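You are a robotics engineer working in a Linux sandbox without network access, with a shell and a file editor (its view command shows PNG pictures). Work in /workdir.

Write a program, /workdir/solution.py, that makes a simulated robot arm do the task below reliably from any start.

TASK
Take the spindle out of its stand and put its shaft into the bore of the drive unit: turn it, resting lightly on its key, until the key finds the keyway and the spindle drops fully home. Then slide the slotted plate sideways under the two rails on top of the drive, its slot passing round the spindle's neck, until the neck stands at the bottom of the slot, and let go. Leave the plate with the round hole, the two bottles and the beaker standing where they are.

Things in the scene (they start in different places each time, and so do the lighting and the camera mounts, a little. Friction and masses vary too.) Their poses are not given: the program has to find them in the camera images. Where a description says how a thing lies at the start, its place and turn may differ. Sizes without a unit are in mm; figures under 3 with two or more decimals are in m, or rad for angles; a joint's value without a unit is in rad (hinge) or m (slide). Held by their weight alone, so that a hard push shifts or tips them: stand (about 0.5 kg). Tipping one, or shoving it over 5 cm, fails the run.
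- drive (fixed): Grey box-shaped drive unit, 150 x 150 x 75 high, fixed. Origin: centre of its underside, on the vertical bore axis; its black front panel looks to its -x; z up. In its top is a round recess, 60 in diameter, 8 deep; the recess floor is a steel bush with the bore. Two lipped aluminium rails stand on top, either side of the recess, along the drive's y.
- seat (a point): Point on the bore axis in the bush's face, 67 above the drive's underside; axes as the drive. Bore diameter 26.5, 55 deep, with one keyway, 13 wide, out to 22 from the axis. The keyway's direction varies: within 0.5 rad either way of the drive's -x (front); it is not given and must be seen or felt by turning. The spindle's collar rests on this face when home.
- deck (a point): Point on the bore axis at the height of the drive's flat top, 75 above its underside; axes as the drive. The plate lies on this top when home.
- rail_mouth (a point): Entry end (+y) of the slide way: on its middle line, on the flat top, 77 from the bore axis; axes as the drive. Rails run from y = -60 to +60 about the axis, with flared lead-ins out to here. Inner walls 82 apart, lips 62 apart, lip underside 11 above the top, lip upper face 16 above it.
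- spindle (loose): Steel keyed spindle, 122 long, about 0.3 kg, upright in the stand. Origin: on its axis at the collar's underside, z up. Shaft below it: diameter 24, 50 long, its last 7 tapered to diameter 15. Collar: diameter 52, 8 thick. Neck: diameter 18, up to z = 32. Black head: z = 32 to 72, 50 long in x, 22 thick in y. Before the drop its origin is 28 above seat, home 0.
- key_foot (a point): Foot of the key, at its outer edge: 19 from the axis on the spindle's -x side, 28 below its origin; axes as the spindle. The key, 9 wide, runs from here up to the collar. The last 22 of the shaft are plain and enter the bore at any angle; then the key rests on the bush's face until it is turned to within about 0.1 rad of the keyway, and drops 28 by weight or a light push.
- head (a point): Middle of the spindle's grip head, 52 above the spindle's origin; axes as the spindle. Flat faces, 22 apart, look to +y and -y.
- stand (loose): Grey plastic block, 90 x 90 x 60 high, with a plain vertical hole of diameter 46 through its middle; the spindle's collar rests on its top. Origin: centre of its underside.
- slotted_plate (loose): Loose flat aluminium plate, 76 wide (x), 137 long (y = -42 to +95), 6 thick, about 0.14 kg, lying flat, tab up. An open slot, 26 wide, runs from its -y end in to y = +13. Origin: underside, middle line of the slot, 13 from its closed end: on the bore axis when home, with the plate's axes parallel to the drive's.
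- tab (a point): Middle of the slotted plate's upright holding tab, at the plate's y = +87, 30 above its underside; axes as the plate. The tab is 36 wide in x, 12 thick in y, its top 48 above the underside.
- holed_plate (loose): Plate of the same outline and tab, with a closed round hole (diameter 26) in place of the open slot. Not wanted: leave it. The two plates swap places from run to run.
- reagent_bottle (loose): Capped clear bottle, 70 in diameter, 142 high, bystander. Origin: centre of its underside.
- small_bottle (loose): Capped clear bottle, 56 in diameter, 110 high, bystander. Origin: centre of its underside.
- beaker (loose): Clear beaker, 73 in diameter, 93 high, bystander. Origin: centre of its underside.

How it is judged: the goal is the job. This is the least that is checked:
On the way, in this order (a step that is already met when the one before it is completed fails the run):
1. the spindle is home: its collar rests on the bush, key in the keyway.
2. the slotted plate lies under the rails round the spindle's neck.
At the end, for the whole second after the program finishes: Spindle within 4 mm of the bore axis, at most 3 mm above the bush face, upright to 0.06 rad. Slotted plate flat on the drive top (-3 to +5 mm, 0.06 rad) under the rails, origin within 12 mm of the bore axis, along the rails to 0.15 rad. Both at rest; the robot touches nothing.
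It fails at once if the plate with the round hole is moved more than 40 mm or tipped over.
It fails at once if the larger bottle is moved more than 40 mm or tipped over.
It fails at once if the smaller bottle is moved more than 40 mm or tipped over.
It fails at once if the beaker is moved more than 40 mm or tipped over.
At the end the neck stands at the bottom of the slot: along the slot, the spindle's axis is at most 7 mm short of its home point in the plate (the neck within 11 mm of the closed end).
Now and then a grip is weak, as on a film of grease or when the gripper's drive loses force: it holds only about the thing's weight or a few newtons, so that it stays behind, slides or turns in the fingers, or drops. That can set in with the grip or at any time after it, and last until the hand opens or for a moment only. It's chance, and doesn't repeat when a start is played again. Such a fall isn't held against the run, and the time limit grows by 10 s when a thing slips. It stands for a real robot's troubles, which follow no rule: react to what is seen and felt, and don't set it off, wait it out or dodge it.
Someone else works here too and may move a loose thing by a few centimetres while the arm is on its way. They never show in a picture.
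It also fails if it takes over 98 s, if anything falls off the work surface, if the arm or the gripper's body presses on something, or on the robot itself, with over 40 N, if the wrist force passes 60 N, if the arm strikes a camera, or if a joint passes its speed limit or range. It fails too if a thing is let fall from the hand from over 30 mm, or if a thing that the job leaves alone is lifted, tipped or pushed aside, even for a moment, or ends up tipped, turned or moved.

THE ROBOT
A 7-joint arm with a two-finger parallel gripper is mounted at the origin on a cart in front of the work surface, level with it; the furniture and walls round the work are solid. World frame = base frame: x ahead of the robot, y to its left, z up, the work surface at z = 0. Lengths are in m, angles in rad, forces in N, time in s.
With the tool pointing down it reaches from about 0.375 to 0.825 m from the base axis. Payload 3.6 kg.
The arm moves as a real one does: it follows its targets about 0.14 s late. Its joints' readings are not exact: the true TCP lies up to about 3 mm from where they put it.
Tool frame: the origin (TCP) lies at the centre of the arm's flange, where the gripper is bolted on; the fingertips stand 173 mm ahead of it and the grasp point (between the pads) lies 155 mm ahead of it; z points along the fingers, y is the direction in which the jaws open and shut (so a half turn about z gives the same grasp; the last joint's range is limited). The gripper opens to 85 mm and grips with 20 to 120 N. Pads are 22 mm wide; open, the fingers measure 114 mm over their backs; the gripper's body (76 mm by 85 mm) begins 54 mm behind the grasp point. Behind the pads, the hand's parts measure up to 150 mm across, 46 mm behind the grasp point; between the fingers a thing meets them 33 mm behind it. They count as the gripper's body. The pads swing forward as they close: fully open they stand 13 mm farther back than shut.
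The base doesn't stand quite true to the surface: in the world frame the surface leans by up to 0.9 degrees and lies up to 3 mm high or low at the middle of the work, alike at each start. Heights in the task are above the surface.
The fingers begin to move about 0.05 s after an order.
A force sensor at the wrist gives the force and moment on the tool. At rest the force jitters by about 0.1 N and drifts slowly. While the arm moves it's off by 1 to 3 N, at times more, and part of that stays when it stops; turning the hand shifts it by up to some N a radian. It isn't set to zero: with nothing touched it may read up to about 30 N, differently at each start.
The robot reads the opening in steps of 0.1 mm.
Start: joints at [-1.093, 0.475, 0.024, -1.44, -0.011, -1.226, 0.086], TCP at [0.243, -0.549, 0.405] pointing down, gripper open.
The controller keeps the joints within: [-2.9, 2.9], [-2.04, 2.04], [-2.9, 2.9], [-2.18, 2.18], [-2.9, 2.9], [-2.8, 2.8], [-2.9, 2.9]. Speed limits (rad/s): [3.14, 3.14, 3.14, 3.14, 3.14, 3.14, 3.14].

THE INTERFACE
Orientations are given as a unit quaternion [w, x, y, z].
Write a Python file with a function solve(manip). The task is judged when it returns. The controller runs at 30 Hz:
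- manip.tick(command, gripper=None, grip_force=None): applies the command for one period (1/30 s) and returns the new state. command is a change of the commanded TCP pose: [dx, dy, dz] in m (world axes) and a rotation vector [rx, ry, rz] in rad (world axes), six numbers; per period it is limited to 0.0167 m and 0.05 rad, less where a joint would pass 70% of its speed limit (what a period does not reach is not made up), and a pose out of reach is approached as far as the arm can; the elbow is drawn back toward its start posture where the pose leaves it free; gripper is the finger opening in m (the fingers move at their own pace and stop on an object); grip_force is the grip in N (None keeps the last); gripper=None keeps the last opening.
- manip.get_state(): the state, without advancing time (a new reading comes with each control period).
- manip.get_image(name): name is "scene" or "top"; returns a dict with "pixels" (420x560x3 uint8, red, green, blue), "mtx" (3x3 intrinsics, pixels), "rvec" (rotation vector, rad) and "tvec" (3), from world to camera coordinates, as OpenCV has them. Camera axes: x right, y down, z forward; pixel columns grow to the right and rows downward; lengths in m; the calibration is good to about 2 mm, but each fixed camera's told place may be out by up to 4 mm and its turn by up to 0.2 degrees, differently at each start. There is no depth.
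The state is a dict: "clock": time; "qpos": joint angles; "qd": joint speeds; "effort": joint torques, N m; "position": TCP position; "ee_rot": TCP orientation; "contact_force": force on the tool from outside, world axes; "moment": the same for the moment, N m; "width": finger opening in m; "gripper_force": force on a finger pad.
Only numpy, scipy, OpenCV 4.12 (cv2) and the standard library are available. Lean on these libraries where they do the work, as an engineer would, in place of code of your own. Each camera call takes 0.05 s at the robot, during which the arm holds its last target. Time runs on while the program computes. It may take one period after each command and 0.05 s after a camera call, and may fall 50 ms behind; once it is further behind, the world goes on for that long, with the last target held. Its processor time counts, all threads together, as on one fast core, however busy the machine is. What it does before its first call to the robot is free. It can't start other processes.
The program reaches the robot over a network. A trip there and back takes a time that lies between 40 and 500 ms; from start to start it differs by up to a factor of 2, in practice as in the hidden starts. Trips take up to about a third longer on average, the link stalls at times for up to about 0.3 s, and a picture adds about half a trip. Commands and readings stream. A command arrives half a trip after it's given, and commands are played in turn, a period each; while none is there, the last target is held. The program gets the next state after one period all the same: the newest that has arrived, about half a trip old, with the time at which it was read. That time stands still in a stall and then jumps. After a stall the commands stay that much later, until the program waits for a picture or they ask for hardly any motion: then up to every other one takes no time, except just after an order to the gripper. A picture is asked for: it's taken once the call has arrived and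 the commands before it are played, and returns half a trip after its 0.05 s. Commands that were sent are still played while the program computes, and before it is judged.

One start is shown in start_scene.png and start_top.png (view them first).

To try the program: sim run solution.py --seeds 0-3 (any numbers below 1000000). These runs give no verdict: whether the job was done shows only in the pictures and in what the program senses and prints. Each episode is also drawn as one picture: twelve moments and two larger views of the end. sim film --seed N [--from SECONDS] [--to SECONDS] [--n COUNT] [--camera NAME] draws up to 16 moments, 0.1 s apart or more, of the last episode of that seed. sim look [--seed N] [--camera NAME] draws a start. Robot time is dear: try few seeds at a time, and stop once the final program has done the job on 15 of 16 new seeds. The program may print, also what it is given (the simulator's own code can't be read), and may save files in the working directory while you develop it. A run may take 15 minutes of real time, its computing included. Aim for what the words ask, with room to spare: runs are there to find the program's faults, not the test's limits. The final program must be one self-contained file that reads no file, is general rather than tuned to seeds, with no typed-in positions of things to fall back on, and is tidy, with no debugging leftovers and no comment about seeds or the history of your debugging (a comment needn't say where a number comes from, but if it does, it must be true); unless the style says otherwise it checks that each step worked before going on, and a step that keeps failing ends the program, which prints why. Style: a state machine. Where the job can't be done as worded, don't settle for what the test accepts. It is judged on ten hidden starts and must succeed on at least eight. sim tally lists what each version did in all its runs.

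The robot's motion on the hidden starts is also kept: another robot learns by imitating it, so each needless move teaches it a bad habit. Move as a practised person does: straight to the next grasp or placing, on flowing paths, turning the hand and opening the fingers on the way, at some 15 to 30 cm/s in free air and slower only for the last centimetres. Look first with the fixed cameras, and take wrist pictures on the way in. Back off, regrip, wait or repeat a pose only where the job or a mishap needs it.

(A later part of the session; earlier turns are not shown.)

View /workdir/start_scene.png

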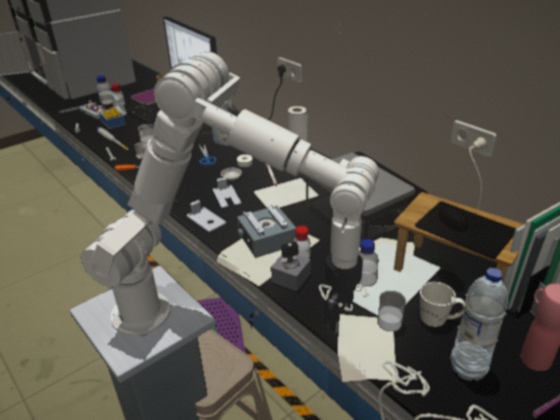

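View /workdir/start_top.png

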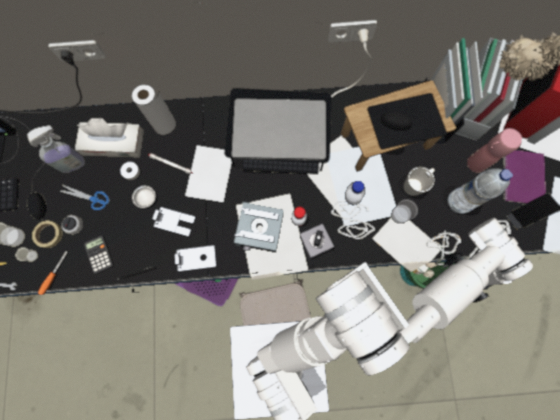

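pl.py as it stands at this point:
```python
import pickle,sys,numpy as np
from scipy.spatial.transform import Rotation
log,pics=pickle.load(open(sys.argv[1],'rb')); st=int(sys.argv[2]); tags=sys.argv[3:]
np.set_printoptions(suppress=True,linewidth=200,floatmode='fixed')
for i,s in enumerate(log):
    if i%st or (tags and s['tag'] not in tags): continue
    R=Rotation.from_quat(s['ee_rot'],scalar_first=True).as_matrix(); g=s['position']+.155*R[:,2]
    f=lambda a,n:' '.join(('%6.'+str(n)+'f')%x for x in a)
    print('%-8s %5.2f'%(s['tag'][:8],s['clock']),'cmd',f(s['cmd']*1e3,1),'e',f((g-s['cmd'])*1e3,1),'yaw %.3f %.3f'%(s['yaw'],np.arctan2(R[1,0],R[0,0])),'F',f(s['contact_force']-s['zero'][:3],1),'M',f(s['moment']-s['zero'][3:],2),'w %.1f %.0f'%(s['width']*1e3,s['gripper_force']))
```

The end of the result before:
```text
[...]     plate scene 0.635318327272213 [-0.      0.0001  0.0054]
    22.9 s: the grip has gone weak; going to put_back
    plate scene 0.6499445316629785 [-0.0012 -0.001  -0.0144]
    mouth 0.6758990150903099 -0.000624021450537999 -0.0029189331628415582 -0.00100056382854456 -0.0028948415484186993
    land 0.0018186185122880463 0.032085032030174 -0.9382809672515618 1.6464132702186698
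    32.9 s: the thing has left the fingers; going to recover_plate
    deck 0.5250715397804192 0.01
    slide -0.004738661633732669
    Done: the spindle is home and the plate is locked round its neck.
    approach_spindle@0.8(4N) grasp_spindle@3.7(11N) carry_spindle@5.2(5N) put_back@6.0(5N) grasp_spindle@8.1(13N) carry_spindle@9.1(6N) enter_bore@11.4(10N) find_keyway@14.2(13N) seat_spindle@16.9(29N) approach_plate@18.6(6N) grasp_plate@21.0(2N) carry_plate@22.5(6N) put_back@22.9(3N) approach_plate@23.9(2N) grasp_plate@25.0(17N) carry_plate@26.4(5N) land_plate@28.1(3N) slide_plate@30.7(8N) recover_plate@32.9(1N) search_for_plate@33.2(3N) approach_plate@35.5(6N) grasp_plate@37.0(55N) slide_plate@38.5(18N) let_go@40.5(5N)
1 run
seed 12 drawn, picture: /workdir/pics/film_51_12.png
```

```bash
cd /workdir && python pl.py logs/L11.pkl 3 enter_bore find_keyway seat_spindle check_spindle| cut -c1-150 | sed -n '33,200p' | awk '$2>15.5'; echo; python pl.py logs/L12.pkl 3 find_keyway seat_spindle | cut -c1-150
```

```bash
cd /workdir && python pl.py logs/L12.pkl 2 grasp_plate slide_plate | cut -c1-150 | awk '$2>37.7';python pl.py logs/L12.pkl 3 carry_spindle put_back grasp_spindle| cut -c1-150 | awk '$2>5.1 && $2<9.2'
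```

View /workdir/pics/film_51_12.png

```text
enter_bo 15.53 cmd  519.5   44.4  168.6 e   -0.1    0.4    3.9 yaw 0.168 0.163 F   -0.2   -0.2   -0.7 M  -0.01   0.01   0.00 w 21.2 61
enter_bo 15.63 cmd  519.5   44.4  167.7 e    0.5    0.5    4.9 yaw 0.168 0.164 F    0.2   -0.0   -0.5 M  -0.01   0.01   0.00 w 21.2 61
enter_bo 15.70 cmd  519.5   44.4  166.8 e    0.9    0.6    5.6 yaw 0.168 0.164 F   -0.1   -0.2   -0.2 M  -0.01   0.00   0.00 w 21.2 61
enter_bo 15.83 cmd  519.5   44.4  165.8 e    0.7    0.5    4.8 yaw 0.168 0.164 F   -0.4   -0.5   -0.4 M  -0.01   0.02  -0.00 w 21.2 61
enter_bo 15.93 cmd  519.5   44.4  164.5 e    0.4    0.3    4.5 yaw 0.168 0.164 F   -0.1   -0.1   -0.9 M  -0.01   0.01   0.00 w 21.2 61
enter_bo 16.03 cmd  519.5   44.4  162.8 e    0.2    0.2    4.8 yaw 0.168 0.164 F   -0.2   -0.0   -0.7 M   0.00   0.01  -0.00 w 21.2 61
enter_bo 16.13 cmd  519.5   44.4  160.8 e    0.1    0.1    5.7 yaw 0.168 0.164 F   -0.2   -0.3   -0.7 M  -0.01   0.01  -0.00 w 21.2 61
enter_bo 16.20 cmd  519.5   44.4  158.8 e    0.1    0.1    6.9 yaw 0.168 0.165 F   -0.2   -0.2   -0.5 M   0.01   0.04   0.00 w 21.2 61
enter_bo 16.32 cmd  519.5   44.4  156.8 e   -0.0    0.2    7.1 yaw 0.168 0.164 F   -0.1   -0.2   -0.4 M   0.00   0.05  -0.01 w 21.2 61
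enter_bo 16.43 cmd  519.5   44.4  154.8 e   -0.1    0.2    7.3 yaw 0.168 0.164 F   -0.6   -0.0   -0.5 M   0.00   0.05  -0.00 w 21.2 61
enter_bo 16.52 cmd  519.5   44.4  152.8 e   -0.1    0.3    7.5 yaw 0.168 0.164 F   -0.4   -0.4   -0.5 M  -0.01   0.04  -0.00 w 21.2 61
enter_bo 16.62 cmd  519.5   44.4  150.8 e   -0.1    0.3    7.3 yaw 0.168 0.164 F   -0.4   -0.1   -0.8 M  -0.00   0.04   0.00 w 21.2 61
enter_bo 16.73 cmd  519.5   44.4  149.1 e   -0.1    0.3    6.8 yaw 0.168 0.164 F   -0.7   -0.2   -0.6 M  -0.01   0.04   0.00 w 21.2 61
enter_bo 16.83 cmd  519.5   44.4  148.1 e   -0.1    0.3    5.9 yaw 0.168 0.164 F   -0.5   -0.1   -0.5 M  -0.01   0.04   0.00 w 21.2 61
enter_bo 16.93 cmd  519.5   44.4  147.5 e   -0.1    0.3    4.5 yaw 0.168 0.164 F   -0.3   -0.2   -0.4 M   0.00   0.05   0.00 w 21.2 61
enter_bo 17.03 cmd  519.5   44.4  147.1 e   -0.2    0.4    2.9 yaw 0.168 0.164 F   -1.3   -0.0   -0.2 M   0.15   0.17   0.01 w 21.2 61
enter_bo 17.12 cmd  519.5   44.4  146.8 e   -0.3    0.8    1.9 yaw 0.168 0.165 F   -1.6   -0.1    0.5 M   0.08   0.24   0.01 w 21.2 61
enter_bo 17.22 cmd  519.5   44.4  146.5 e   -0.4    0.9    1.4 yaw 0.168 0.166 F   -2.4   -0.3    2.1 M   0.09   0.37   0.01 w 21.2 61
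enter_bo 17.32 cmd  519.5   44.4  146.2 e   -0.2    1.0    1.3 yaw 0.168 0.166 F   -3.0   -0.1    4.5 M   0.02   0.43   0.00 w 21.2 61
find_key 17.41 cmd  519.5   44.4  148.7 e    0.0    1.0   -1.4 yaw 0.140 0.166 F   -2.9    0.0    6.2 M   0.05   0.43   0.01 w 21.2 62
find_key 17.53 cmd  519.5   44.4  148.7 e    0.3    1.0   -1.7 yaw 0.098 0.166 F   -2.2    0.2    6.8 M   0.04   0.32   0.02 w 21.2 63
find_key 17.62 cmd  519.5   44.4  148.7 e    0.4    1.0   -2.0 yaw 0.056 0.166 F   -1.3    0.3    6.7 M   0.05   0.22   0.03 w 21.2 63
find_key 17.73 cmd  519.5   44.4  148.7 e    0.1    0.9   -2.0 yaw 0.014 0.156 F   -0.2   -0.1    3.5 M   0.08  -0.04   0.04 w 21.3 61
find_key 17.83 cmd  519.5   44.4  148.6 e   -0.4    0.6   -1.7 yaw -0.028 0.122 F   -0.5    0.3    2.3 M   0.19  -0.03   0.03 w 21.3 61
find_key 17.93 cmd  519.5   44.4  148.5 e   -0.7    0.7   -1.6 yaw -0.070 0.083 F   -0.4   -0.0    2.1 M   0.12  -0.08   0.02 w 21.3 61
find_key 18.03 cmd  519.5   44.4  148.4 e   -0.7    0.8   -1.4 yaw -0.112 0.042 F   -0.2   -0.2    1.7 M   0.12  -0.06   0.01 w 21.3 61
find_key 18.12 cmd  519.5   44.4  146.9 e   -0.8    0.9   -0.0 yaw -0.064 0.004 F   -0.9    0.1    1.7 M   0.14  -0.04   0.01 w 21.3 61
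find_key 18.23 cmd  519.5   44.4  146.2 e   -0.8    1.2    0.7 yaw -0.064 -0.041 F   -0.7    0.3    1.9 M   0.11  -0.02   0.01 w 21.3 61
find_key 18.33 cmd  519.5   44.4  145.5 e   -0.8    1.3    1.3 yaw -0.064 -0.079 F   -0.5   -0.3    3.0 M   0.05  -0.03   0.01 w 21.3 61
find_key 18.43 cmd  519.5   44.4  144.8 e   -0.8    1.4    2.1 yaw -0.064 -0.082 F   -0.6   -0.6    2.7 M  -0.03  -0.00  -0.02 w 21.3 61
find_key 18.53 cmd  519.5   44.4  144.3 e   -0.7    1.4    2.3 yaw -0.064 -0.075 F   -0.6    0.1    7.0 M   0.19   0.02  -0.04 w 21.3 61
find_key 18.54 cmd  519.5   44.4  147.9 e   -0.7    1.4   -1.3 yaw -0.092 -0.075 F   -0.7   -0.0    7.7 M   0.18   0.02  -0.04 w 21.3 61
find_key 18.73 cmd  519.5   44.4  147.9 e   -0.5    1.5   -2.2 yaw -0.092 -0.070 F   -0.8    0.5    7.6 M   0.17   0.03  -0.04 w 21.3 61
find_key 18.83 cmd  519.5   44.4  147.9 e   -0.4    1.5   -2.6 yaw -0.134 -0.070 F   -1.4    0.2    7.2 M   0.11   0.15  -0.03 w 21.3 61
find_key 18.93 cmd  519.5   44.4  147.9 e   -0.3    1.5   -2.6 yaw -0.176 -0.070 F   -0.8    0.1    5.7 M   0.13   0.01  -0.01 w 21.3 61
find_key 19.03 cmd  519.5   44.4  147.9 e   -0.5    1.4   -2.6 yaw -0.218 -0.083 F   -0.9    0.2    5.1 M   0.13  -0.04   0.02 w 21.3 61
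find_key 19.12 cmd  519.5   44.4  147.9 e   -0.6    1.3   -2.5 yaw -0.260 -0.095 F   -1.1    0.9    2.4 M   0.26  -0.02   0.01 w 21.3 61
find_key 19.23 cmd  519.5   44.4  147.8 e   -0.8    0.9   -1.9 yaw -0.266 -0.130 F   -0.9    1.0   -0.9 M   0.36   0.02  -0.01 w 21.3 60
find_key 19.33 cmd  519.5   44.4  146.2 e   -0.8    0.7    0.6 yaw -0.224 -0.172 F   -0.8    0.8   -1.0 M   0.31   0.03  -0.01 w 21.3 60
find_key 19.43 cmd  519.5   44.4  145.5 e   -0.8    0.5    2.2 yaw -0.224 -0.214 F   -0.8    0.7   -1.0 M   0.26   0.03  -0.01 w 21.3 60
find_key 19.54 cmd  519.5   44.4  144.8 e   -0.8    0.5    3.0 yaw -0.224 -0.256 F   -1.2    0.1   -0.4 M   0.25   0.02  -0.02 w 21.3 60
find_key 19.63 cmd  519.5   44.4  144.4 e   -0.8    0.5    3.4 yaw -0.224 -0.259 F   -0.7   -0.4    0.2 M   0.12  -0.00  -0.04 w 21.3 60
find_key 19.73 cmd  519.5   44.4  144.4 e   -0.7    0.7    3.1 yaw -0.224 -0.240 F   -1.7   -0.5    0.1 M   0.16   0.23  -0.05 w 21.3 61
find_key 19.83 cmd  519.5   44.4  144.4 e    0.4    1.2    2.5 yaw -0.224 -0.232 F   -3.0    0.4    1.8 M   0.25   0.43  -0.03 w 21.3 61
find_key 19.91 cmd  519.4   44.4  144.4 e    0.3    1.2    1.6 yaw -0.224 -0.230 F   -3.6    0.5    3.1 M   0.34   0.50  -0.03 w 21.3 61
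find_key 20.02 cmd  519.4   44.4  146.7 e    0.5    1.1   -1.4 yaw -0.224 -0.228 F   -3.4    1.1    5.8 M   0.46   0.43  -0.04 w 21.3 62
find_key 20.13 cmd  519.4   44.4  146.6 e    0.7    1.0   -1.7 yaw -0.266 -0.227 F   -2.0    1.6    6.6 M   0.57   0.26  -0.03 w 21.3 63
find_key 20.23 cmd  519.4   44.5  146.6 e    0.8    0.9   -2.0 yaw -0.308 -0.227 F   -1.4    2.1    7.2 M   0.66   0.11  -0.02 w 21.3 63
find_key 20.33 cmd  519.4   44.5  146.6 e    0.8    0.8   -2.2 yaw -0.350 -0.227 F   -1.3    2.0    6.7 M   0.68   0.08  -0.02 w 21.3 63
find_key 20.43 cmd  519.4   44.6  146.6 e    0.8    0.7   -2.2 yaw -0.392 -0.233 F   -0.9    1.7    6.0 M   0.59   0.01   0.01 w 21.3 62
find_key 20.52 cmd  519.4   44.6  146.6 e    0.7    0.3   -2.1 yaw -0.434 -0.260 F   -1.4    2.4    2.7 M   0.79   0.01   0.00 w 21.3 61
find_key 20.63 cmd  519.4   44.7  146.5 e   -0.0   -0.3   -1.7 yaw -0.476 -0.303 F    0.1    1.3    0.1 M   0.70  -0.19  -0.03 w 21.3 61
find_key 20.73 cmd  519.4   44.7  146.5 e   -0.3   -0.4   -1.5 yaw -0.406 -0.344 F   -0.2    1.8    0.2 M   0.71  -0.27  -0.02 w 21.3 61
seat_spi 20.83 cmd  519.4   44.7  142.9 e   -0.3   -0.5    2.1 yaw -0.406 -0.386 F    0.1    1.6    0.4 M   0.69  -0.27  -0.03 w 21.3 61
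seat_spi 20.93 cmd  519.4   44.8  139.9 e   -0.3   -0.6    5.0 yaw -0.406 -0.428 F   -0.1    1.8    0.7 M   0.68  -0.26  -0.03 w 21.3 61
seat_spi 21.02 cmd  519.4   44.8  136.9 e   -0.4   -0.6    8.1 yaw -0.406 -0.447 F    0.8    1.8   -0.9 M   0.70  -0.43  -0.04 w 21.3 61
seat_spi 21.13 cmd  519.4   44.9  133.9 e   -0.2   -0.4   10.8 yaw -0.406 -0.429 F   -0.8    0.5    3.2 M   0.37  -0.04  -0.05 w 21.3 61
seat_spi 21.23 cmd  519.4   44.9  130.9 e    0.2   -0.2   13.3 yaw -0.406 -0.416 F   -1.1    0.1    7.8 M   0.19   0.01  -0.06 w 21.3 62
seat_spi 21.33 cmd  519.4   44.9  137.5 e    0.6   -0.3    4.3 yaw -0.406 -0.413 F   -0.5   -0.7    7.2 M   0.10   0.01  -0.06 w 21.3 63
find_key 21.43 cmd  519.4   44.9  146.1 e    0.7   -0.4   -7.0 yaw -0.434 -0.412 F   -0.5   -0.3    7.6 M   0.12  -0.03  -0.07 w 21.3 61
find_key 21.53 cmd  519.4   44.9  146.1 e    0.8   -0.4  -10.2 yaw -0.476 -0.412 F   -0.9   -0.6    7.6 M   0.10  -0.03  -0.06 w 21.3 61
find_key 21.60 cmd  519.4   44.9  146.1 e    0.8   -0.4  -12.2 yaw -0.518 -0.411 F   -0.9   -0.9    7.1 M   0.10  -0.02  -0.07 w 21.3 61
find_key 21.73 cmd  519.4   44.9  146.1 e    0.4   -0.7  -10.8 yaw -0.546 -0.416 F    4.4   -0.2   -2.2 M   0.31  -1.44  -0.05 w 21.2 69
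seat_spi 21.83 cmd  519.4   44.9  135.2 e    0.5   -0.9    5.8 yaw -0.533 -0.440 F    3.6   -0.2   -1.1 M   0.38  -1.31  -0.06 w 21.2 69
seat_spi 21.92 cmd  519.5   44.9  132.2 e    0.4   -0.9   10.6 yaw -0.533 -0.468 F    4.4    0.8   -1.2 M   0.27  -1.27  -0.04 w 21.2 69
seat_spi 22.03 cmd  519.7   44.9  129.2 e    0.1   -0.9   14.5 yaw -0.533 -0.506 F    4.1    0.2   -1.6 M   0.23  -1.31  -0.04 w 21.2 69
seat_spi 22.13 cmd  519.8   44.9  126.2 e   -0.0   -0.9   17.8 yaw -0.533 -0.528 F    2.9   -1.0   -0.1 M   0.07  -1.08  -0.05 w 21.2 69
seat_spi 22.21 cmd  519.9   44.9  123.3 e    0.3   -0.8   17.9 yaw -0.533 -0.534 F   -0.2   -0.9    0.0 M   0.09  -0.15  -0.06 w 21.2 69
seat_spi 22.29 cmd  519.9   44.9  121.4 e    0.2   -1.0   15.1 yaw -0.533 -0.537 F    0.2   -0.3   -1.4 M   0.14  -0.26  -0.06 w 21.2 69
seat_spi 22.43 cmd  519.9   44.9  121.0 e    0.1   -0.1    9.6 yaw -0.533 -0.539 F    0.2   -0.2    0.1 M   0.18  -0.24  -0.07 w 21.2 69
seat_spi 22.53 cmd  519.9   44.9  120.3 e   -0.1    0.3    7.0 yaw -0.533 -0.541 F   -1.7   -1.0    3.3 M  -0.06  -0.10  -0.07 w 21.2 69
seat_spi 22.63 cmd  519.9   44.9  119.9 e   -0.3    0.4    4.8 yaw -0.533 -0.540 F   -2.4   -0.2   10.3 M   0.02  -0.14  -0.07 w 21.2 70
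check_sp 22.73 cmd  519.9   44.9  126.7 e   -0.4    0.6   -3.3 yaw -0.533 -0.539 F   -3.6   -0.6   14.7 M  -0.20  -0.04  -0.07 w 21.2 71
check_sp 22.83 cmd  519.9   44.9  126.7 e   -0.5    0.7   -3.9 yaw -0.533 -0.539 F   -4.3   -0.2   17.5 M  -0.24   0.14  -0.07 w 21.2 71
check_sp 22.93 cmd  519.9   44.9  126.7 e   -0.5    0.7   -4.3 yaw -0.533 -0.538 F   -5.2   -0.7   19.0 M  -0.30   0.23  -0.08 w 21.2 71

find_key 14.24 cmd  533.9  124.7  147.0 e   -0.4    0.4   -1.2 yaw 0.229 0.253 F   -5.6   -0.8    9.1 M  -0.21   1.62  -0.01 w 21.2 70
find_key 14.35 cmd  533.8  124.7  147.0 e   -0.2    0.4   -1.3 yaw 0.187 0.253 F   -5.9   -0.8   11.0 M  -0.21   1.70  -0.02 w 21.2 70
find_key 14.46 cmd  533.6  124.7  147.0 e   -0.1    0.3   -1.2 yaw 0.145 0.252 F   -3.9   -0.4    8.7 M  -0.16   1.28   0.02 w 21.2 70
find_key 14.56 cmd  533.4  124.7  147.0 e   -0.4    0.0   -1.1 yaw 0.103 0.225 F   -0.4    0.3    4.5 M   0.00   0.33   0.03 w 21.2 70
find_key 14.66 cmd  533.3  124.7  147.0 e   -0.6   -0.3   -1.1 yaw 0.061 0.187 F   -0.2    0.7    5.1 M   0.06   0.17   0.05 w 21.2 70
find_key 14.75 cmd  533.3  124.7  146.9 e   -0.7   -0.4   -1.0 yaw 0.019 0.150 F   -0.0    0.1    4.9 M  -0.02   0.18   0.07 w 21.2 70
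find_key 14.86 cmd  533.3  124.7  146.9 e   -0.8   -0.4   -1.0 yaw -0.023 0.104 F   -0.7   -0.2    5.6 M  -0.05   0.22   0.10 w 21.2 70
find_key 14.95 cmd  533.3  124.7  146.9 e   -0.8   -0.4   -0.9 yaw -0.065 0.066 F   -0.7   -0.7    5.7 M  -0.04   0.31   0.13 w 21.2 70
find_key 15.05 cmd  533.3  124.7  146.8 e   -0.7   -0.4   -0.9 yaw -0.107 0.024 F   -1.4   -0.4    6.0 M  -0.02   0.39   0.15 w 21.2 70
find_key 15.13 cmd  533.3  124.7  146.8 e   -0.6   -0.2   -0.9 yaw -0.149 -0.011 F   -1.5    0.2    6.5 M   0.02   0.48   0.19 w 21.2 70
find_key 15.26 cmd  533.3  124.7  146.8 e   -0.6   -0.1   -0.9 yaw -0.191 -0.063 F   -1.5    0.5    6.8 M   0.10   0.46   0.22 w 21.2 70
find_key 15.35 cmd  533.3  124.7  146.8 e   -0.6    0.0   -0.9 yaw -0.233 -0.102 F   -1.4   -0.2    6.9 M   0.12   0.48   0.24 w 21.2 70
find_key 15.45 cmd  533.3  124.7  146.8 e   -0.6    0.1   -0.9 yaw -0.275 -0.143 F   -1.5    0.6    6.6 M   0.10   0.47   0.27 w 21.2 70
find_key 15.56 cmd  533.2  124.7  146.8 e   -0.6    0.2   -0.9 yaw -0.317 -0.189 F   -1.4    0.4    6.6 M   0.13   0.44   0.29 w 21.2 70
find_key 15.65 cmd  533.2  124.7  146.8 e   -0.6    0.2   -0.9 yaw -0.359 -0.227 F   -1.2    0.5    7.3 M   0.12   0.43   0.32 w 21.2 70
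find_key 15.75 cmd  533.2  124.7  146.8 e   -0.5    0.3   -0.9 yaw -0.401 -0.269 F   -1.1    0.3    6.1 M   0.15   0.40   0.34 w 21.2 70
find_key 15.86 cmd  533.2  124.7  146.8 e   -0.5    0.3   -1.0 yaw -0.443 -0.315 F   -1.6    0.4    5.9 M   0.16   0.36   0.37 w 21.2 70
find_key 15.95 cmd  533.2  124.7  146.8 e   -0.5    0.3   -1.0 yaw -0.485 -0.353 F   -1.3    0.2    6.1 M   0.16   0.31   0.39 w 21.2 70
find_key 16.05 cmd  533.2  124.7  146.8 e   -0.5    0.3   -1.0 yaw -0.527 -0.395 F   -0.8    0.2    5.5 M   0.18   0.29   0.41 w 21.2 70
find_key 16.15 cmd  533.2  124.7  146.7 e   -0.6    0.3   -1.1 yaw -0.569 -0.437 F   -0.6    0.3    4.8 M   0.21   0.25   0.43 w 21.2 70
find_key 16.24 cmd  533.2  124.7  146.7 e   -0.7    0.5   -1.3 yaw -0.611 -0.476 F   -0.4    1.1    0.7 M   0.22   0.07   0.42 w 21.2 69
find_key 16.35 cmd  533.2  124.7  146.6 e   -0.8    0.5   -1.7 yaw -0.618 -0.521 F   -0.1    1.0    0.4 M   0.24   0.08   0.46 w 21.2 69
find_key 16.46 cmd  533.2  124.7  144.5 e   -0.7    0.6    0.4 yaw -0.614 -0.567 F   -0.3    1.1   -0.2 M   0.23   0.08   0.48 w 21.2 69
find_key 16.53 cmd  533.2  124.7  143.8 e   -0.7    0.7    1.0 yaw -0.607 -0.598 F   -0.6    1.3    0.1 M   0.25   0.08   0.49 w 21.2 69
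find_key 16.65 cmd  533.2  124.7  143.1 e   -0.7    0.7    1.5 yaw -0.600 -0.618 F   -0.5    0.4    0.4 M   0.12   0.08   0.51 w 21.2 69
find_key 16.75 cmd  533.2  124.7  142.7 e   -0.5    0.8    1.6 yaw -0.593 -0.618 F   -0.5    0.4    0.1 M   0.07   0.07   0.50 w 21.2 69
find_key 16.85 cmd  533.2  124.7  142.7 e   -0.1    0.9    1.2 yaw -0.586 -0.613 F   -1.3    0.8    0.7 M   0.25   0.30   0.49 w 21.2 69
seat_spi 16.94 cmd  533.1  124.7  141.7 e    0.3    1.4    1.6 yaw -0.579 -0.608 F   -2.1    0.7    0.6 M   0.15   0.52   0.49 w 21.2 69
seat_spi 17.06 cmd  533.1  124.7  138.7 e    0.2    1.6    3.4 yaw -0.572 -0.598 F   -1.1    0.1    0.6 M   0.11   0.26   0.49 w 21.2 69
seat_spi 17.14 cmd  533.1  124.7  135.7 e    0.1    1.2    5.7 yaw -0.565 -0.592 F   -1.2    0.2    0.0 M   0.16   0.18   0.49 w 21.2 69
seat_spi 17.25 cmd  533.1  124.7  132.7 e   -0.0    0.9    7.4 yaw -0.558 -0.584 F   -1.2    1.1    0.5 M   0.23   0.24   0.49 w 21.2 69
seat_spi 17.35 cmd  533.1  124.7  129.7 e   -0.1    0.9    8.8 yaw -0.551 -0.577 F   -1.1    1.1    0.3 M   0.20   0.27   0.49 w 21.2 69
seat_spi 17.46 cmd  533.1  124.7  126.7 e   -0.0    1.1   10.1 yaw -0.545 -0.569 F   -2.1    0.7    1.0 M   0.19   0.37   0.48 w 21.2 69
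seat_spi 17.56 cmd  533.1  124.7  123.7 e   -0.0    1.3   10.3 yaw -0.538 -0.562 F   -1.3    0.8    0.6 M   0.12   0.30   0.47 w 21.2 69
seat_spi 17.63 cmd  533.1  124.7  120.9 e   -0.0    1.2   10.5 yaw -0.531 -0.557 F   -1.3    0.6    0.2 M   0.12   0.28   0.47 w 21.2 69
seat_spi 17.76 cmd  533.1  124.7  119.4 e   -0.1    0.9    7.7 yaw -0.525 -0.549 F   -2.0    0.3    0.2 M   0.21   0.27   0.47 w 21.2 69
seat_spi 17.86 cmd  533.1  124.7  118.6 e   -0.1    0.8    5.3 yaw -0.519 -0.542 F   -1.9    0.6    0.2 M   0.20   0.24   0.47 w 21.2 69
seat_spi 17.95 cmd  533.1  124.7  118.2 e   -0.1    0.7    3.1 yaw -0.512 -0.536 F   -1.1    1.0    0.9 M   0.22   0.24   0.47 w 21.2 69
seat_spi 18.04 cmd  533.1  124.7  118.0 e   -0.1    0.7    1.6 yaw -0.506 -0.530 F   -1.3    0.9    0.4 M   0.21   0.23   0.46 w 21.2 69
seat_spi 18.15 cmd  533.1  124.7  117.9 e   -0.1    0.7    0.7 yaw -0.500 -0.523 F   -1.0    0.4    0.1 M   0.19   0.22   0.46 w 21.2 69
seat_spi 18.25 cmd  533.1  124.7  117.8 e   -0.2    0.6    0.3 yaw -0.493 -0.517 F   -2.6    0.7    4.7 M   0.25   0.34   0.45 w 21.2 70
seat_spi 18.35 cmd  533.1  124.7  120.0 e   -0.1    0.7   -2.0 yaw -0.491 -0.510 F   -4.3   -0.0   11.7 M   0.13   0.76   0.40 w 21.2 71
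seat_spi 18.46 cmd  533.1  124.7  120.0 e    0.0    0.7   -2.1 yaw -0.491 -0.503 F   -7.4   -0.5   20.9 M   0.09   1.28   0.36 w 21.2 72
seat_spi 18.56 cmd  533.1  124.7  120.0 e    0.1    0.8   -2.2 yaw -0.491 -0.498 F   -2.8    0.6   10.6 M   0.28   0.83   0.41 w 21.7 26
```

```text
grasp_pl 37.71 cmd  554.1  219.1  117.9 e    2.5    0.4   51.4 yaw -0.193 -0.199 F   -0.2   -0.8    0.8 M  -0.03  -0.01   0.03 w 37.9 0
grasp_pl 37.78 cmd  554.1  219.1  113.4 e    2.3   -0.3   48.2 yaw -0.193 -0.200 F   -0.0   -0.8   -0.2 M  -0.02  -0.00   0.03 w 37.9 0
grasp_pl 37.83 cmd  554.1  219.1  111.2 e    2.1   -0.9   44.1 yaw -0.193 -0.201 F    0.5   -1.7   -0.0 M  -0.04   0.00   0.03 w 37.9 0
grasp_pl 37.91 cmd  554.1  219.1  110.4 e    2.0   -2.0   34.3 yaw -0.193 -0.202 F    0.6   -1.0   -1.7 M  -0.02   0.00   0.03 w 37.9 0
grasp_pl 37.98 cmd  554.1  219.1  110.3 e    1.9   -1.8   25.5 yaw -0.193 -0.201 F   -2.4   -1.6   28.0 M   0.43  -0.10   0.02 w 38.1 18
grasp_pl 38.05 cmd  554.1  219.1  110.3 e    3.5   -1.0   20.0 yaw -0.193 -0.199 F    0.7   -4.4    1.3 M  -0.25  -0.10   0.01 w 37.9 0
grasp_pl 38.11 cmd  554.1  219.1  110.3 e   -0.5    0.6   10.3 yaw -0.193 -0.194 F   -0.1    0.0   -2.4 M   0.02   0.02   0.03 w 37.9 0
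grasp_pl 38.17 cmd  554.1  219.1  110.3 e   -1.3    1.2    4.9 yaw -0.193 -0.192 F    0.3   -0.5   -0.8 M  -0.00  -0.02   0.03 w 37.9 0
grasp_pl 38.24 cmd  554.1  219.1  110.3 e   -1.1    1.5    1.8 yaw -0.193 -0.192 F    0.1   -0.4   -0.9 M   0.00  -0.00   0.02 w 37.9 0
grasp_pl 38.31 cmd  554.1  219.1  110.3 e   -0.8    1.1    0.5 yaw -0.193 -0.193 F   -0.0   -0.5   -0.7 M  -0.02  -0.01   0.03 w 37.9 0
grasp_pl 38.34 cmd  554.1  219.1  110.3 e   -0.5    0.8    0.2 yaw -0.193 -0.194 F    0.5   -0.5   -0.5 M  -0.02  -0.01   0.03 w 34.4 0
grasp_pl 38.44 cmd  554.1  219.1  110.3 e    1.2    0.4   -0.1 yaw -0.193 -0.195 F    0.8    0.4   -0.5 M   0.08  -0.07   0.03 w 19.7 0
grasp_pl 38.50 cmd  554.1  219.1  110.3 e    1.3   -0.5   -0.0 yaw -0.193 -0.200 F   -1.2   -0.0   12.6 M   0.02  -0.05  -0.02 w 11.2 43
slide_pl 38.58 cmd  553.8  217.6  110.3 e    1.8    0.4    0.0 yaw -0.193 -0.202 F   -0.0    0.0    3.9 M   0.02   0.05   0.02 w 10.9 71
slide_pl 38.65 cmd  553.3  215.4  110.4 e    2.2    2.6   -0.1 yaw -0.193 -0.202 F    0.6   -0.6    4.4 M  -0.16  -0.01   0.01 w 10.9 71
slide_pl 38.69 cmd  553.0  213.7  110.4 e    2.5    4.3   -0.1 yaw -0.193 -0.201 F    0.5   -1.6    3.5 M  -0.23  -0.05   0.02 w 10.9 71
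slide_pl 38.77 cmd  552.8  212.6  110.4 e    2.5    5.7   -0.1 yaw -0.193 -0.197 F    0.5   -1.7    2.5 M  -0.23  -0.10   0.06 w 10.9 71
slide_pl 38.85 cmd  552.6  211.8  110.4 e    2.5    6.6   -0.2 yaw -0.193 -0.196 F    1.5    0.5   10.0 M   0.07  -0.24   0.03 w 10.9 72
slide_pl 38.92 cmd  552.5  211.2  110.5 e    2.2    7.0   -0.3 yaw -0.193 -0.193 F    2.1    1.4   16.4 M   0.15  -0.35   0.03 w 10.9 73
slide_pl 38.98 cmd  552.5  210.7  110.7 e    2.0    7.4   -0.6 yaw -0.193 -0.189 F    2.7    1.4   16.7 M   0.17  -0.30   0.03 w 10.9 74
slide_pl 39.03 cmd  552.4  210.3  111.0 e    1.3    7.9   -0.9 yaw -0.193 -0.183 F    3.5   -0.7   17.1 M  -0.30  -0.44   0.09 w 10.9 73
slide_pl 39.12 cmd  552.4  209.9  111.2 e    0.8    8.1   -1.2 yaw -0.193 -0.181 F    3.0    1.6   17.4 M   0.08  -0.32   0.07 w 10.9 74
slide_pl 39.18 cmd  552.3  209.5  111.5 e    0.5    8.2   -1.4 yaw -0.193 -0.181 F    2.6    2.0   17.4 M   0.21  -0.25   0.05 w 10.9 74
slide_pl 39.25 cmd  552.2  209.0  111.8 e    0.3    8.3   -1.7 yaw -0.193 -0.181 F    2.2    1.8   16.9 M   0.22  -0.27   0.05 w 10.9 74
slide_pl 39.32 cmd  552.2  208.6  112.0 e    0.1    8.4   -1.9 yaw -0.193 -0.182 F    2.4    1.4   15.8 M   0.20  -0.31   0.05 w 10.9 73
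slide_pl 39.38 cmd  552.1  208.1  112.3 e   -0.1    8.6   -2.2 yaw -0.193 -0.182 F    2.4    1.3   14.7 M   0.18  -0.35   0.06 w 10.9 73
slide_pl 39.45 cmd  552.0  207.7  112.6 e   -0.2    8.8   -2.4 yaw -0.193 -0.183 F    2.4    1.3   13.9 M   0.16  -0.39   0.07 w 10.9 73
slide_pl 39.52 cmd  552.0  207.2  112.8 e   -0.4    9.0   -2.6 yaw -0.193 -0.184 F    2.2    1.7   12.9 M   0.18  -0.38   0.06 w 10.9 73
slide_pl 39.58 cmd  551.9  206.8  113.0 e   -0.7    9.0   -2.8 yaw -0.193 -0.184 F    1.8    1.4   11.4 M   0.20  -0.35   0.05 w 10.9 73
slide_pl 39.64 cmd  551.9  206.4  113.2 e   -0.8    9.1   -3.0 yaw -0.193 -0.184 F    1.1    1.3   11.0 M   0.19  -0.30   0.04 w 10.9 73
slide_pl 39.71 cmd  551.8  206.2  113.3 e   -1.0    8.8   -3.0 yaw -0.193 -0.184 F    1.1    1.3   10.2 M   0.17  -0.27   0.04 w 10.9 72
slide_pl 39.78 cmd  551.8  205.7  113.4 e   -1.1    8.7   -3.2 yaw -0.193 -0.184 F    0.7    0.9    8.6 M   0.14  -0.27   0.05 w 10.9 72
slide_pl 39.85 cmd  551.7  205.2  113.5 e   -1.2    8.7   -3.3 yaw -0.193 -0.184 F    1.0    1.1    7.9 M   0.12  -0.27   0.04 w 10.9 72
slide_pl 39.90 cmd  551.6  204.8  113.7 e   -1.2    8.8   -3.4 yaw -0.193 -0.184 F    1.0    1.0    6.9 M   0.12  -0.30   0.06 w 10.9 72
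slide_pl 39.98 cmd  551.6  204.3  113.7 e   -1.2    8.6   -3.5 yaw -0.193 -0.184 F    0.8    0.6    5.7 M   0.11  -0.37   0.06 w 10.9 72
slide_pl 40.04 cmd  551.5  203.9  113.8 e   -1.3    8.5   -3.5 yaw -0.193 -0.184 F    1.7    0.4    4.7 M   0.11  -0.40   0.07 w 10.9 72
slide_pl 40.09 cmd  551.4  203.5  113.9 e   -1.3    8.5   -3.6 yaw -0.193 -0.184 F    1.3    0.7    4.5 M   0.10  -0.45   0.09 w 10.9 72
slide_pl 40.17 cmd  551.4  203.1  113.9 e   -1.4    8.2   -3.6 yaw -0.193 -0.185 F    2.4    0.5    2.0 M   0.11  -0.58   0.10 w 10.9 71
slide_pl 40.24 cmd  551.4  202.7  113.9 e   -1.6    6.9   -3.5 yaw -0.193 -0.187 F    1.9   -0.3   -1.0 M   0.04  -0.49   0.15 w 10.9 71
slide_pl 40.31 cmd  551.4  202.4  113.9 e   -1.7    5.1   -3.2 yaw -0.193 -0.190 F    1.2   -0.6   -1.9 M   0.03  -0.28   0.18 w 10.9 71
slide_pl 40.38 cmd  551.3  202.0  113.9 e   -1.2    3.3   -2.7 yaw -0.193 -0.195 F    0.9    0.7   -1.5 M   0.51  -0.15   0.05 w 10.9 71
slide_pl 40.43 cmd  551.2  201.4  113.9 e   -0.8    3.5   -2.1 yaw -0.193 -0.196 F    1.0    2.2   -2.6 M   0.76  -0.15   0.03 w 10.9 71
grasp_sp  5.16 cmd  558.0 -184.7  113.1 e   -1.5    0.7   -1.0 yaw 0.189 0.185 F   -0.2   -1.0    1.3 M  -0.07   0.02  -0.08 w 28.8 0
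carry_sp  5.23 cmd  558.0 -184.7  113.1 e   -1.4    0.6   -0.8 yaw 0.189 0.184 F   -0.5   -1.3    4.9 M  -0.09   0.07  -0.08 w 23.0 63
carry_sp  5.35 cmd  558.0 -184.7  113.6 e   -1.4    0.5   -1.3 yaw 0.189 0.183 F   -0.6   -1.5    2.6 M  -0.14   0.05  -0.09 w 23.0 62
carry_sp  5.44 cmd  558.0 -184.7  117.6 e   -1.4    0.5   -5.2 yaw 0.189 0.183 F   -0.7   -1.3    1.9 M  -0.16   0.05  -0.09 w 23.0 62
carry_sp  5.54 cmd  558.0 -184.7  128.1 e   -1.3    0.6  -15.7 yaw 0.189 0.183 F   -0.5   -1.6   -1.3 M  -0.15   0.04  -0.08 w 23.0 62
carry_sp  5.66 cmd  558.0 -184.7  145.2 e   -0.8    0.9  -31.6 yaw 0.189 0.184 F   -0.2   -1.2   -3.3 M  -0.07   0.02  -0.08 w 23.0 62
carry_sp  5.76 cmd  558.0 -184.5  165.6 e   -0.9    0.7  -46.1 yaw 0.189 0.184 F   -0.3   -1.1   -4.6 M  -0.06   0.04  -0.07 w 23.0 62
carry_sp  5.85 cmd  557.8 -181.4  184.3 e   -0.3   -2.6  -51.3 yaw 0.190 0.184 F    0.3   -2.3   -2.5 M  -0.08   0.04  -0.08 w 23.0 62
carry_sp  5.94 cmd  557.0 -170.9  197.2 e    1.1  -13.3  -47.2 yaw 0.192 0.184 F    0.2   -1.1   -3.1 M  -0.09   0.03  -0.08 w 23.0 62
put_back  6.05 cmd  556.7 -166.2  199.9 e    1.8  -16.7  -29.0 yaw 0.193 0.184 F    0.0   -1.6   -2.4 M  -0.15   0.04  -0.09 w 23.0 62
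put_back  6.16 cmd  557.3 -175.0  199.9 e    0.5   -0.8  -12.1 yaw 0.191 0.186 F   -1.0   -2.8   -1.3 M  -0.16   0.06  -0.08 w 23.0 62
put_back  6.26 cmd  558.0 -183.8  199.9 e   -0.8   18.9   -3.9 yaw 0.189 0.195 F   -2.2   -0.5   -1.6 M  -0.04   0.19  -0.08 w 23.0 62
put_back  6.34 cmd  558.0 -184.7  199.9 e    0.5   19.9   -1.7 yaw 0.189 0.198 F    0.1   -0.8   -3.9 M  -0.04   0.02  -0.09 w 23.0 62
put_back  6.46 cmd  558.0 -184.7  191.9 e    0.6    8.3    9.8 yaw 0.189 0.192 F    0.4   -1.7   -2.8 M  -0.08   0.03  -0.09 w 23.0 62
put_back  6.55 cmd  558.0 -184.7  183.9 e   -0.0   -0.4   17.3 yaw 0.189 0.182 F   -1.0   -1.0   -2.3 M  -0.06   0.01  -0.07 w 23.0 62
put_back  6.65 cmd  558.0 -184.7  175.9 e   -1.9   -4.7   21.6 yaw 0.189 0.176 F   -1.5   -2.4   -1.5 M  -0.08   0.19  -0.07 w 23.0 62
put_back  6.75 cmd  558.0 -184.7  167.9 e    2.3   -1.0   22.1 yaw 0.189 0.184 F    0.3   -1.0   -1.3 M  -0.04   0.01  -0.09 w 21.7 26
put_back  6.86 cmd  558.0 -184.7  159.9 e    1.7    2.6   20.5 yaw 0.189 0.190 F    0.0   -1.0   -2.2 M  -0.06   0.04  -0.08 w 21.7 26
put_back  6.96 cmd  558.0 -184.7  151.9 e    1.1    2.5   20.0 yaw 0.189 0.189 F    0.1   -0.3   -2.5 M  -0.09   0.05  -0.10 w 21.7 26
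put_back  7.03 cmd  558.0 -184.7  144.4 e    0.6    1.5   22.0 yaw 0.189 0.187 F   -0.1   -1.1   -2.5 M  -0.07   0.04  -0.09 w 21.7 26
put_back  7.16 cmd  558.0 -184.7  142.1 e   -0.2   -0.6   13.4 yaw 0.189 0.183 F   -1.1   -1.4   -2.9 M  -0.07   0.03  -0.07 w 21.7 26
put_back  7.24 cmd  558.0 -184.7  135.9 e   -0.9   -1.8   13.7 yaw 0.189 0.181 F   -0.8   -1.3   -2.6 M  -0.04   0.05  -0.07 w 21.7 26
put_back  7.35 cmd  558.0 -184.7  130.5 e   -1.3   -2.7   13.8 yaw 0.189 0.180 F   -0.2   -1.7   -2.8 M  -0.09   0.05  -0.07 w 21.7 26
put_back  7.46 cmd  558.0 -184.7  125.9 e   -0.6   -1.1   14.5 yaw 0.189 0.182 F   -0.1   -1.0   -1.8 M  -0.05   0.01  -0.07 w 21.7 26
put_back  7.55 cmd  558.0 -184.7  121.8 e   -0.4   -0.4   13.7 yaw 0.189 0.184 F    0.7   -1.3   -2.8 M  -0.06   0.03  -0.08 w 21.7 26
put_back  7.65 cmd  558.0 -184.7  118.3 e   -0.3    0.1   12.0 yaw 0.189 0.184 F   -0.4   -1.3   -2.4 M  -0.05   0.03  -0.07 w 21.7 26
put_back  7.76 cmd  558.0 -184.7  115.2 e   -0.2    0.4   10.0 yaw 0.189 0.185 F   -0.2   -1.1   -2.5 M  -0.07   0.03  -0.08 w 21.7 26
put_back  7.86 cmd  558.0 -184.7  112.5 e   -0.1    0.4    8.7 yaw 0.189 0.185 F   -0.1   -1.4   -2.5 M  -0.06   0.03  -0.08 w 21.7 26
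put_back  7.95 cmd  558.0 -184.7  112.5 e   -0.1    0.4    5.5 yaw 0.189 0.185 F   -0.2   -1.3   -2.6 M  -0.06   0.03  -0.08 w 21.7 26
put_back  8.06 cmd  558.0 -184.7  112.5 e   -0.1    0.4    2.2 yaw 0.189 0.185 F   -0.4   -1.5   -2.6 M  -0.06   0.03  -0.08 w 21.7 26
grasp_sp  8.15 cmd  558.0 -184.7  112.5 e    0.1    0.2    0.9 yaw 0.189 0.185 F   -0.4   -1.3    1.2 M  -0.06   0.02  -0.08 w 32.5 0
grasp_sp  8.24 cmd  558.0 -184.7  112.5 e    0.1    0.2    0.4 yaw 0.189 0.185 F   -0.1   -1.0    0.8 M  -0.07   0.04  -0.08 w 46.2 0
grasp_sp  8.35 cmd  558.0 -184.7  112.6 e   -0.0    0.3    0.0 yaw 0.189 0.185 F   -0.3   -1.3    1.2 M  -0.07   0.03  -0.08 w 52.0 0
grasp_sp  8.46 cmd  558.0 -184.7  113.0 e   -0.2    0.3   -0.7 yaw 0.189 0.185 F   -0.2   -1.3    1.0 M  -0.06   0.03  -0.09 w 52.0 0
grasp_sp  8.56 cmd  558.0 -184.7  113.1 e   -0.4    0.4   -1.0 yaw 0.189 0.185 F   -0.4   -1.3    1.1 M  -0.07   0.03  -0.08 w 52.0 0
grasp_sp  8.65 cmd  558.0 -184.7  113.1 e   -0.6    0.5   -1.1 yaw 0.189 0.185 F   -0.3   -1.1    1.1 M  -0.08   0.03  -0.08 w 52.0 0
grasp_sp  8.76 cmd  558.0 -184.7  113.1 e   -0.8    0.5   -1.0 yaw 0.189 0.185 F   -0.2   -1.2    0.9 M  -0.07   0.03  -0.08 w 52.0 0
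grasp_sp  8.85 cmd  558.0 -184.7  113.1 e   -0.9    0.5   -1.0 yaw 0.189 0.185 F   -0.2   -1.2    0.9 M  -0.06   0.02  -0.07 w 50.6 0
grasp_sp  8.95 cmd  558.0 -184.7  113.1 e   -1.1    0.6   -1.1 yaw 0.189 0.185 F   -0.4   -1.4    0.8 M  -0.08   0.03  -0.08 w 36.3 0
grasp_sp  9.05 cmd  558.0 -184.7  113.1 e   -0.8    0.5   -0.9 yaw 0.189 0.185 F   -0.0   -2.3   12.9 M  -0.02   0.11  -0.07 w 21.5 40
carry_sp  9.15 cmd  558.0 -184.7  113.1 e   -0.6    0.4   -0.8 yaw 0.189 0.185 F   -0.2   -1.4    0.9 M  -0.06   0.07  -0.07 w 21.2 70
```

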